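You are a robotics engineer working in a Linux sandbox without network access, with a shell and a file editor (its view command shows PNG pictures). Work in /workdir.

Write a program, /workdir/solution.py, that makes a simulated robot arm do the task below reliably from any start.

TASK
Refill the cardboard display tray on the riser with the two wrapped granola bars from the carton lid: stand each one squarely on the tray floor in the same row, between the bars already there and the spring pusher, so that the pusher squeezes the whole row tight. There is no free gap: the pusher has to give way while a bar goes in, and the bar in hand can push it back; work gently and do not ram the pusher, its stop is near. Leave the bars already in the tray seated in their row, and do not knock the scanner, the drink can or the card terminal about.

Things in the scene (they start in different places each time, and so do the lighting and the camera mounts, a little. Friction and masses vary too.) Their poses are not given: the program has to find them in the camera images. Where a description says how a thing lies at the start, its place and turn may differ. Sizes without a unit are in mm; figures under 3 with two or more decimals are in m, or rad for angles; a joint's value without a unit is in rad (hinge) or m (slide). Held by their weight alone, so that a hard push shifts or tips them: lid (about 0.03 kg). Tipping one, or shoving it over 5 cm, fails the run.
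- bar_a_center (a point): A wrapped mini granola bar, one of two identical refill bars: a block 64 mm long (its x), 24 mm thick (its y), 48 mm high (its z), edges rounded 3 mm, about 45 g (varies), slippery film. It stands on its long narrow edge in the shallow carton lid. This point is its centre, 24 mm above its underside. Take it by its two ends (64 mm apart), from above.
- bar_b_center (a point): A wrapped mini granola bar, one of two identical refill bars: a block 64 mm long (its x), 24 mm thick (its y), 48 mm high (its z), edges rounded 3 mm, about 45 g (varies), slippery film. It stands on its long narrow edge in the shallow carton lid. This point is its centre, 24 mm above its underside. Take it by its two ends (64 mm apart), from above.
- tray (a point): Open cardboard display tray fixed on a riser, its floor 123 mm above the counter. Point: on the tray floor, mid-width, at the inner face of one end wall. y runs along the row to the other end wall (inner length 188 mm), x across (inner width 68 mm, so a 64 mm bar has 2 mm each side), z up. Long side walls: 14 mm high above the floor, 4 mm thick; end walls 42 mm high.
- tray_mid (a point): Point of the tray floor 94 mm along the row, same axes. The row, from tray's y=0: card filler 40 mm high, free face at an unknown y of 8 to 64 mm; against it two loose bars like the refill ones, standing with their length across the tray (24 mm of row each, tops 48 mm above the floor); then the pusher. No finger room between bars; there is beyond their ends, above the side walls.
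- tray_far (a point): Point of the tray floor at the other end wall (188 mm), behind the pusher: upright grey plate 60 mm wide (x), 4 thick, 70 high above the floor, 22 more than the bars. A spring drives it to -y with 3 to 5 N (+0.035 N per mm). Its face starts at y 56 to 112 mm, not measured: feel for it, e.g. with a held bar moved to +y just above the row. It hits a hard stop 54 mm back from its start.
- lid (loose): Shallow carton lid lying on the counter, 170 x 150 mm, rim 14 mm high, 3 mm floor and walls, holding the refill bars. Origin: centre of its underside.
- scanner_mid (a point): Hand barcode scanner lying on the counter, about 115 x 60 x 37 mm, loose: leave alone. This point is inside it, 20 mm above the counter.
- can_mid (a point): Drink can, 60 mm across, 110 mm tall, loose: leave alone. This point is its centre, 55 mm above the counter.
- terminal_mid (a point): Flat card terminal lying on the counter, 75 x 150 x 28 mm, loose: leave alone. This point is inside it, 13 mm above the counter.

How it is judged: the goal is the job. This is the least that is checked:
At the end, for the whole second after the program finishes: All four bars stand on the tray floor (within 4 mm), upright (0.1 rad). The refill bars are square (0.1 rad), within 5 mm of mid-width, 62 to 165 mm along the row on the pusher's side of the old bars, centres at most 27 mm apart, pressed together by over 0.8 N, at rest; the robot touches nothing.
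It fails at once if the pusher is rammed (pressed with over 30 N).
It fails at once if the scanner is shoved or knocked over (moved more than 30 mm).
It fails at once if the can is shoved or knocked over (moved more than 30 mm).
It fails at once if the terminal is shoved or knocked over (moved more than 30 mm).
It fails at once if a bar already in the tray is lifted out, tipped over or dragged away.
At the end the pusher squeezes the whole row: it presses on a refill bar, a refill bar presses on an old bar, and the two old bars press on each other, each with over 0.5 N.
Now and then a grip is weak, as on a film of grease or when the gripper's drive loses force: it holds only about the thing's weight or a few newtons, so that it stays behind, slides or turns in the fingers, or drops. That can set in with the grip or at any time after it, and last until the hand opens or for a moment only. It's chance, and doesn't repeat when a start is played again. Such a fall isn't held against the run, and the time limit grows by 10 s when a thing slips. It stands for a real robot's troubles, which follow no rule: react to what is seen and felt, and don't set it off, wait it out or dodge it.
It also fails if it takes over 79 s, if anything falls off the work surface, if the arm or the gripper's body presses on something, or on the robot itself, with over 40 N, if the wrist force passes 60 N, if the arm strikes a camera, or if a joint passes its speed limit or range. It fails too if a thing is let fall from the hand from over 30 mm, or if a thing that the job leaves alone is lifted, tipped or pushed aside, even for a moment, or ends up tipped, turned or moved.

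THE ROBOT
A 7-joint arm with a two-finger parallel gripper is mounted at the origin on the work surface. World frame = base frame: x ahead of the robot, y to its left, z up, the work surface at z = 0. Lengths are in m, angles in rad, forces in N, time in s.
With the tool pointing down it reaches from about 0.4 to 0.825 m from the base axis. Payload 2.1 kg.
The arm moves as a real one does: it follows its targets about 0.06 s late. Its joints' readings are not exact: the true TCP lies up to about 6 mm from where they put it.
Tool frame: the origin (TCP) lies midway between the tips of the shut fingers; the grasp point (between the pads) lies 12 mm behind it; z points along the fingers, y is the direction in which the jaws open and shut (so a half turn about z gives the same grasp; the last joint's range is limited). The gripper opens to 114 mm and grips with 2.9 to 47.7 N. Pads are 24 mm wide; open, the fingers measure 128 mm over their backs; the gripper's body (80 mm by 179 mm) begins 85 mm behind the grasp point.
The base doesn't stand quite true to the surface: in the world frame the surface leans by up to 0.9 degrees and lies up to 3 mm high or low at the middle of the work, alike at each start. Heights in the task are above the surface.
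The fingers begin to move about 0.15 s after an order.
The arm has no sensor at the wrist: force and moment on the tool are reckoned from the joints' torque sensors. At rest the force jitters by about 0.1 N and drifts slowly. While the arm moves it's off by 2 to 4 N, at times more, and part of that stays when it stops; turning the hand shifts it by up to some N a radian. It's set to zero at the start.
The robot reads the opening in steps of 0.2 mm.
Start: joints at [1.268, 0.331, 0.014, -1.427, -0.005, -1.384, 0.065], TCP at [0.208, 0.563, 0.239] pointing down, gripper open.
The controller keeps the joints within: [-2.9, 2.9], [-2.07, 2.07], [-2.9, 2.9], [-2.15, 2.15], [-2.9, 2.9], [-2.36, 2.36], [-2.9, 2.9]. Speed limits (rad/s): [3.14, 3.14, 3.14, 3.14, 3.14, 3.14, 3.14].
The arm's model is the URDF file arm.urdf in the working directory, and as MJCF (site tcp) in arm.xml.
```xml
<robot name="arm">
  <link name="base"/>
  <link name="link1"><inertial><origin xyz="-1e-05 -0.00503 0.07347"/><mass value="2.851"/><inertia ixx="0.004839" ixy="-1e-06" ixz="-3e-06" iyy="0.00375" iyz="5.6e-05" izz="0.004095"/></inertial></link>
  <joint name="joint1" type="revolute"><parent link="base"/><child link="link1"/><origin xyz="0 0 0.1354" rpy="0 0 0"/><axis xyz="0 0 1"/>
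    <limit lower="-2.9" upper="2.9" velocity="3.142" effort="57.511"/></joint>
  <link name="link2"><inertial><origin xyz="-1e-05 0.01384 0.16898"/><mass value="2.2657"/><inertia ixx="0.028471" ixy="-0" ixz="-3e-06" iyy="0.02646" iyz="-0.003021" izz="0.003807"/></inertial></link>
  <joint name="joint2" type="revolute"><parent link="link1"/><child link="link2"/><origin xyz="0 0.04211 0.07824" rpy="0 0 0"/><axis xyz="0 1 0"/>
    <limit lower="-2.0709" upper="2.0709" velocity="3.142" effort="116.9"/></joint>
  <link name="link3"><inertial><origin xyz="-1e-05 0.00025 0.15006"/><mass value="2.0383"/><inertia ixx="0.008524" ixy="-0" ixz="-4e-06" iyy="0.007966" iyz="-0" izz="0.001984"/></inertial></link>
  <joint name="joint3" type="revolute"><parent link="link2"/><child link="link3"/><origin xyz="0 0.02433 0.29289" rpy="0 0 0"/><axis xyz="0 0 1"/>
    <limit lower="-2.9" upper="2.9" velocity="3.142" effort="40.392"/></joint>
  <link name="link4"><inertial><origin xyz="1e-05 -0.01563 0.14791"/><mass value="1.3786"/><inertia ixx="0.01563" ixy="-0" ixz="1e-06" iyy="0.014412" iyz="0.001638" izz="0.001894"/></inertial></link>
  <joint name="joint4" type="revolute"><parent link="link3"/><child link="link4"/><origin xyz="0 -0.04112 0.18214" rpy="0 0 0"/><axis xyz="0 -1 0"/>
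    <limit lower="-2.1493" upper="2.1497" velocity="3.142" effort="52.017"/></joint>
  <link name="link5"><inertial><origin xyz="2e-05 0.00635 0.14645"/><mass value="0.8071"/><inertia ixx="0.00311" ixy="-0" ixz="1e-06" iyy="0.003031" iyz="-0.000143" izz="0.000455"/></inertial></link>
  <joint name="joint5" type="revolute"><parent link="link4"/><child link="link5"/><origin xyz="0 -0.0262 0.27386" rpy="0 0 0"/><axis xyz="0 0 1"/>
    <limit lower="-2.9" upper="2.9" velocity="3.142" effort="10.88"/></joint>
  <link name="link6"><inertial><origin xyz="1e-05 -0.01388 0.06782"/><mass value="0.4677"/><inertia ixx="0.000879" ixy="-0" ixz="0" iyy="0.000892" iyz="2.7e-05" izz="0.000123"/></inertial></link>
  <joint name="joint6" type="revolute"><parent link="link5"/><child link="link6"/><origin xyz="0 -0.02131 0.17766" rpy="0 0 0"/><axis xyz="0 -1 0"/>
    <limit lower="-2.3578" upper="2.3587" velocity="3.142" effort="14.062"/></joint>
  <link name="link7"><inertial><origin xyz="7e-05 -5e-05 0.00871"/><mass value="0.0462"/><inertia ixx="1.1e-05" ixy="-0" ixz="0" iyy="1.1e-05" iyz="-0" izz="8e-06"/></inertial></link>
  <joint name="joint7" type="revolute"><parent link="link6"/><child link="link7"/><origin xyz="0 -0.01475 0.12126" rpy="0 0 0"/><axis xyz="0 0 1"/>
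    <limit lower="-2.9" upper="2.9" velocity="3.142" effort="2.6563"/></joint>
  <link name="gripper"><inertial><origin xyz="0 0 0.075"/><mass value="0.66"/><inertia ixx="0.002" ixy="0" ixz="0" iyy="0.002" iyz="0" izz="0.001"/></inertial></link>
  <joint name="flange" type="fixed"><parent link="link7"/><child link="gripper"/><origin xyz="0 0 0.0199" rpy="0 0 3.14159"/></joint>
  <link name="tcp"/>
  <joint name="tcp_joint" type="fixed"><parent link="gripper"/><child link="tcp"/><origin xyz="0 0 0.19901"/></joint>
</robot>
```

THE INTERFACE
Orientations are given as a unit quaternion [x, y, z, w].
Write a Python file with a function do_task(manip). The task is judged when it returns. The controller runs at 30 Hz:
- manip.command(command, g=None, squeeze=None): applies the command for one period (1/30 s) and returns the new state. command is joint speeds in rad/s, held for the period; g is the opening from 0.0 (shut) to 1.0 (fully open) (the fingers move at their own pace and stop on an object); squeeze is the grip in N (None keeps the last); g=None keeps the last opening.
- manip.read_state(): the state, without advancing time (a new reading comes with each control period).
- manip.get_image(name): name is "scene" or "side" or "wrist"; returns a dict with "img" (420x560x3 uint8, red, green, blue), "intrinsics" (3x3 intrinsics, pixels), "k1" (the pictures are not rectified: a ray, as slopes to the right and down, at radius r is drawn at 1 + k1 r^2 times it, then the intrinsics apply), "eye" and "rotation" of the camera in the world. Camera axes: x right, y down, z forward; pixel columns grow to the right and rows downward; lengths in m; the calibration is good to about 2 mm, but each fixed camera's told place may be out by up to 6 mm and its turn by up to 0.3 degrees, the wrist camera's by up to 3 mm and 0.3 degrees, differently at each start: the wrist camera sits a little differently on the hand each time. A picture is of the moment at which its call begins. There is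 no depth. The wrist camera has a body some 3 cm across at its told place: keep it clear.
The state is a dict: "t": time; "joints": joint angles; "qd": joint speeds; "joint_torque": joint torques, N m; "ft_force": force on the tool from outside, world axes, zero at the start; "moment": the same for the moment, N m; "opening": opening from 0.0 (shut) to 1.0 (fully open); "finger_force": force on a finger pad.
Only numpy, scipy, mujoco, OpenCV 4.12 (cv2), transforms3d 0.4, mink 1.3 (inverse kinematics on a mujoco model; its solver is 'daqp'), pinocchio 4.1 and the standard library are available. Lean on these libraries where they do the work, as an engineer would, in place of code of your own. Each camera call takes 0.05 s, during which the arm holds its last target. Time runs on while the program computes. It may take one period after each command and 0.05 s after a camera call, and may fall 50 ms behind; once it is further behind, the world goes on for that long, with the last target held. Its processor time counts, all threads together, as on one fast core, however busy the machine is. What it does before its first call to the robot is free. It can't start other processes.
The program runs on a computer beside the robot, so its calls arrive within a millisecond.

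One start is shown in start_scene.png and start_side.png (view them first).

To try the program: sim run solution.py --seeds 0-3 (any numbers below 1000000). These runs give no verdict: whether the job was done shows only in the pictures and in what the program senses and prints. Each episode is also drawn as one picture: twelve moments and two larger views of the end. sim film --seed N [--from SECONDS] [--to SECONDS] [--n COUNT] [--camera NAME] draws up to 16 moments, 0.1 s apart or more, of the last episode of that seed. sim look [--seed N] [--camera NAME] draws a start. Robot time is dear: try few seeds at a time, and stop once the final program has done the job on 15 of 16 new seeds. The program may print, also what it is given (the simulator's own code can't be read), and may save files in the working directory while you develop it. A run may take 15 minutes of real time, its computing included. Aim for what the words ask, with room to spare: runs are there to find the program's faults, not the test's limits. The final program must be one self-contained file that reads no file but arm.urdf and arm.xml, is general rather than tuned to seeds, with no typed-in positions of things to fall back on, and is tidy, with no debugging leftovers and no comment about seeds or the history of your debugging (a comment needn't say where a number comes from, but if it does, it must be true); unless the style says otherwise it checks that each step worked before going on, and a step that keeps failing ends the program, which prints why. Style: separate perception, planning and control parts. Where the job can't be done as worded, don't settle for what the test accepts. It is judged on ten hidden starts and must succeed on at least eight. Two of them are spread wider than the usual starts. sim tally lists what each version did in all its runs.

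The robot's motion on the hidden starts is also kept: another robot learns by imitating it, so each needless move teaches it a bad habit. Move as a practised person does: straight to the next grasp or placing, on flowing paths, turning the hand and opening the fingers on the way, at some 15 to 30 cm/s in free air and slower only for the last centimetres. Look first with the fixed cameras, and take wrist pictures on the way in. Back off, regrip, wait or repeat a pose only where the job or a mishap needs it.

View /workdir/start_scene.png

View /workdir/start_side.png

```bash
cd /workdir; ls -la; cat arm.xml; sim --help; nproc; python -V
```

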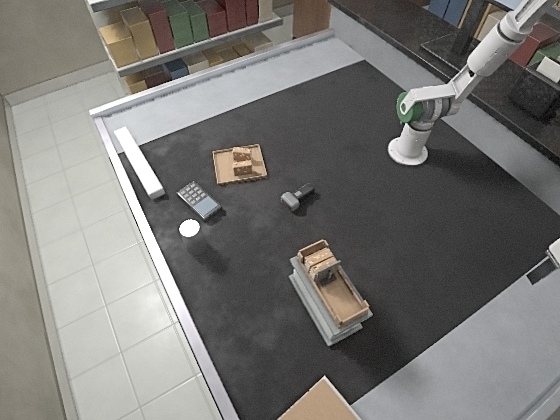

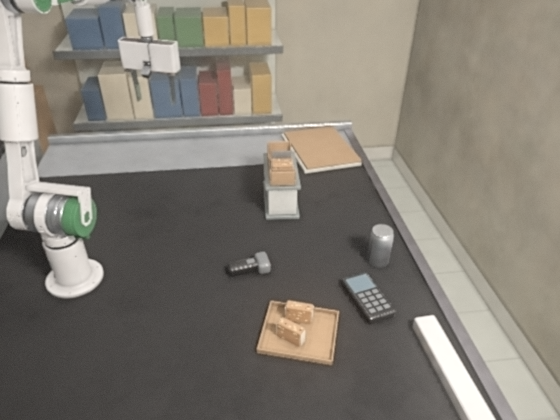

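```text
total 648
drwxr-xr-x  3 agent agent   4096 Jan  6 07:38 .
drwxr-xr-x 23 root  root    4096 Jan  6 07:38 ..
-rw-r--r--  1 agent agent   3466 Jan  1  1970 arm.urdf
-rw-r--r--  1 agent agent   2408 Jan  1  1970 arm.xml
drwxr-xr-x  2 agent agent   4096 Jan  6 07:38 pics
-rw-r--r--  1 agent agent 353047 Jan  1  1970 start_scene.png
-rw-r--r--  1 agent agent 285408 Jan  1  1970 start_side.png
<mujoco model="arm">
  <compiler angle="radian" eulerseq="XYZ"/>
  <worldbody>
    <body name="link1" pos="0 0 0.1354" euler="0 0 0">
      <joint name="joint1" axis="0 0 1" range="-2.9 2.9" armature="0.282"/>
      <inertial pos="-1e-05 -0.00503 0.07347" mass="2.851" fullinertia="0.004839 0.00375 0.004095 -1e-06 -3e-06 5.6e-05"/>
      <body name="link2" pos="0 0.04211 0.07824" euler="0 0 0">
        <joint name="joint2" axis="0 1 0" range="-2.0709 2.0709" armature="0.573"/>
        <inertial pos="-1e-05 0.01384 0.16898" mass="2.2657" fullinertia="0.028471 0.02646 0.003807 -0 -3e-06 -0.003021"/>
        <body name="link3" pos="0 0.02433 0.29289" euler="0 0 0">
          <joint name="joint3" axis="0 0 1" range="-2.9 2.9" armature="0.123"/>
          <inertial pos="-1e-05 0.00025 0.15006" mass="2.0383" fullinertia="0.008524 0.007966 0.001984 -0 -4e-06 -0"/>
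          <body name="link4" pos="0 -0.04112 0.18214" euler="0 0 0">
            <joint name="joint4" axis="0 -1 0" range="-2.1493 2.1497" armature="0.134"/>
            <inertial pos="1e-05 -0.01563 0.14791" mass="1.3786" fullinertia="0.01563 0.014412 0.001894 -0 1e-06 0.001638"/>
            <body name="link5" pos="0 -0.0262 0.27386" euler="0 0 0">
              <joint name="joint5" axis="0 0 1" range="-2.9 2.9" armature="0.0207"/>
              <inertial pos="2e-05 0.00635 0.14645" mass="0.8071" fullinertia="0.00311 0.003031 0.000455 -0 1e-06 -0.000143"/>
              <body name="link6" pos="0 -0.02131 0.17766" euler="0 0 0">
                <joint name="joint6" axis="0 -1 0" range="-2.3578 2.3587" armature="0.0204"/>
                <inertial pos="1e-05 -0.01388 0.06782" mass="0.4677" fullinertia="0.000879 0.000892 0.000123 -0 0 2.7e-05"/>
                <body name="link7" pos="0 -0.01475 0.12126" euler="0 0 0">
                  <joint name="joint7" axis="0 0 1" range="-2.9 2.9" armature="0.00213"/>
                  <inertial pos="7e-05 -5e-05 0.00871" mass="0.0462" fullinertia="1.1e-05 1.1e-05 8e-06 -0 0 -0"/>
                  <body name="gripper" pos="0 0 0.0199" euler="0 0 3.14159">
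                    <inertial pos="0 0 0.075" mass="0.66" diaginertia="0.002 0.002 0.001"/>
                    <site name="tcp" pos="0 0 0.19901"/>
                  </body>
                </body>
              </body>
            </body>
          </body>
        </body>
      </body>
    </body>
  </worldbody>
</mujoco>usage: sim [-h] {run,look,film,tally} ...

positional arguments:
  {run,look,film,tally}

options:
  -h, --help            show this help message and exit
4
Python 3.13.15
```

```bash
cd /workdir; for c in run look film tally; do sim $c --help; done; ls pics; sim look --seed 1; sim look --seed 2 --camera wrist; ls pics
```

```text
usage: sim run [-h] [--seeds SEEDS] [--film] program

positional arguments:
  program

options:
  -h, --help     show this help message and exit
  --seeds SEEDS
  --film
usage: sim look [-h] [--seed SEED] [--camera CAMERA]

options:
  -h, --help       show this help message and exit
  --seed SEED
  --camera CAMERA
usage: sim film [-h] [--seed SEED] [--from START] [--to STOP] [--n N]
                [--camera CAMERA]

options:
  -h, --help       show this help message and exit
  --seed SEED
  --from START
  --to STOP
  --n N
  --camera CAMERA
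usage: sim tally [-h] [program]

positional arguments:
  program

options:
  -h, --help  show this help message and exit
picture: /workdir/pics/look_1.png
picture: /workdir/pics/look_2.png
look_1.png
look_2.png
```

View /workdir/pics/look_1.png

View /workdir/pics/look_2.png

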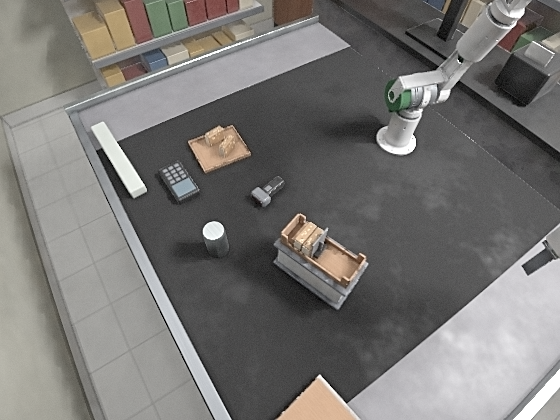

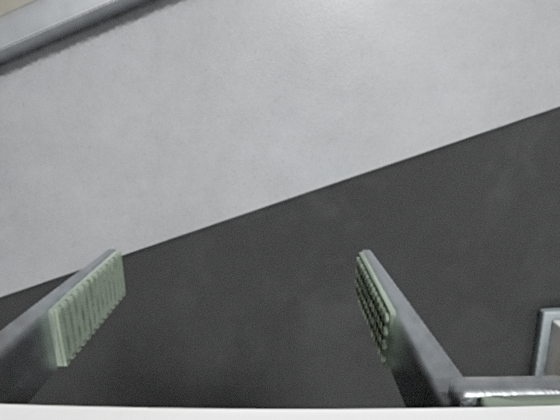

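```bash
cd /workdir; mkdir -p dev data; cat > dev/grab.py <<'E'
import pickle, time, numpy as np
def do_task(m):
    s=m.read_state()
    d={n:m.get_image(n) for n in ("scene","side","wrist")}
    d['state']=s
    pickle.dump(d,open('/workdir/data/start_%d.pkl'%time.time_ns(),'wb'))
    np.set_printoptions(precision=4,suppress=True)
    print(s)
    for n in ("scene","side","wrist"): print(n,{k:v for k,v in d[n].items() if k!='img'})
E
sim run dev/grab.py --seeds 0-1; ls data pics
```

```text
seed 0: ran (1.45 s)
  peaks (forces smoothed over 0.04 s; joint_speed as a share of its limit): {'wrist_N': 0.04, 'joint_speed': 0.0}
  printed:
    {'t': 0.0, 'joints': array([ 1.268 ,  0.3306,  0.0173, -1.4273, -0.0001, -1.386 ,  0.0655]), 'qd': array([-0.0015, -0.0008, -0.0014,  0.0006,  0.0006, -0.0037, -0.0001]), 'joint_torque': array([  0.0892, -23.6383,  -0.738 ,  12.5766,  -0.4206,   0.0143,
             0.0339]), 'ft_force': array([0., 0., 0.]), 'moment': array([-0.0015, -0.001 , -0.0022]), 'finger_force': 0.0, 'opening': 1.0006693676237448}
    scene {'intrinsics': array([[339.2175,   0.    , 270.2856],
           [  0.    , 339.2175, 213.6191],
           [  0.    ,   0.    ,   1.    ]]), 'k1': -0.056207040295435, 'eye': array([0.843 , 0.4956, 0.9106]), 'rotation': array([ 0.2558,  0.9258, -0.2676, -0.0769])}
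    side {'intrinsics': array([[477.5761,   0.    , 283.4611],
           [  0.    , 477.5761, 215.333 ],
           [  0.    ,   0.    ,   1.    ]]), 'k1': 0.022418597261297874, 'eye': array([ 0.4273, -0.9707,  0.8543]), 'rotation': array([ 0.8909, -0.0667,  0.0373, -0.4478])}
    wrist {'intrinsics': array([[395.74  ,   0.    , 280.017 ],
           [  0.    , 395.74  , 210.7151],
           [  0.    ,   0.    ,   1.    ]]), 'k1': -0.04135618186845734, 'eye': array([0.2523, 0.6271, 0.4176]), 'rotation': array([ 0.976 , -0.1738, -0.0254,  0.129 ])}
seed 1: ran (1.45 s)
  peaks (forces smoothed over 0.04 s; joint_speed as a share of its limit): {'wrist_N': 0.04, 'joint_speed': 0.0}
  printed:
    {'t': 0.0, 'joints': array([ 1.268 ,  0.3306,  0.0173, -1.4273, -0.0001, -1.386 ,  0.0655]), 'qd': array([-0.0013, -0.0003,  0.0014,  0.0019,  0.0008, -0.0048,  0.0003]), 'joint_torque': array([  0.0918, -23.619 ,  -0.7287,  12.5995,  -0.4034,   0.0217,
             0.0336]), 'ft_force': array([0., 0., 0.]), 'moment': array([ 0.0022, -0.005 ,  0.0015]), 'finger_force': 0.0, 'opening': 1.0006693676237448}
    scene {'intrinsics': array([[339.2175,   0.    , 270.2856],
           [  0.    , 339.2175, 213.6191],
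           [  0.    ,   0.    ,   1.    ]]), 'k1': -0.056207040295435, 'eye': array([0.8461, 0.4718, 0.8739]), 'rotation': array([ 0.2738,  0.9211, -0.2649, -0.0797])}
    side {'intrinsics': array([[477.5761,   0.    , 283.4611],
           [  0.    , 477.5761, 215.333 ],
           [  0.    ,   0.    ,   1.    ]]), 'k1': 0.022418597261297874, 'eye': array([ 0.4265, -0.9559,  0.8697]), 'rotation': array([ 0.8924, -0.0829,  0.0286, -0.4427])}
    wrist {'intrinsics': array([[395.74  ,   0.    , 280.017 ],
           [  0.    , 395.74  , 210.7151],
           [  0.    ,   0.    ,   1.    ]]), 'k1': -0.04135618186845734, 'eye': array([0.2523, 0.6271, 0.4176]), 'rotation': array([ 0.976 , -0.1738, -0.0254,  0.129 ])}
2 run
data:
start_1799221156773150243.pkl
start_1799221157244155685.pkl

pics:
look_1.png
look_2.png
```

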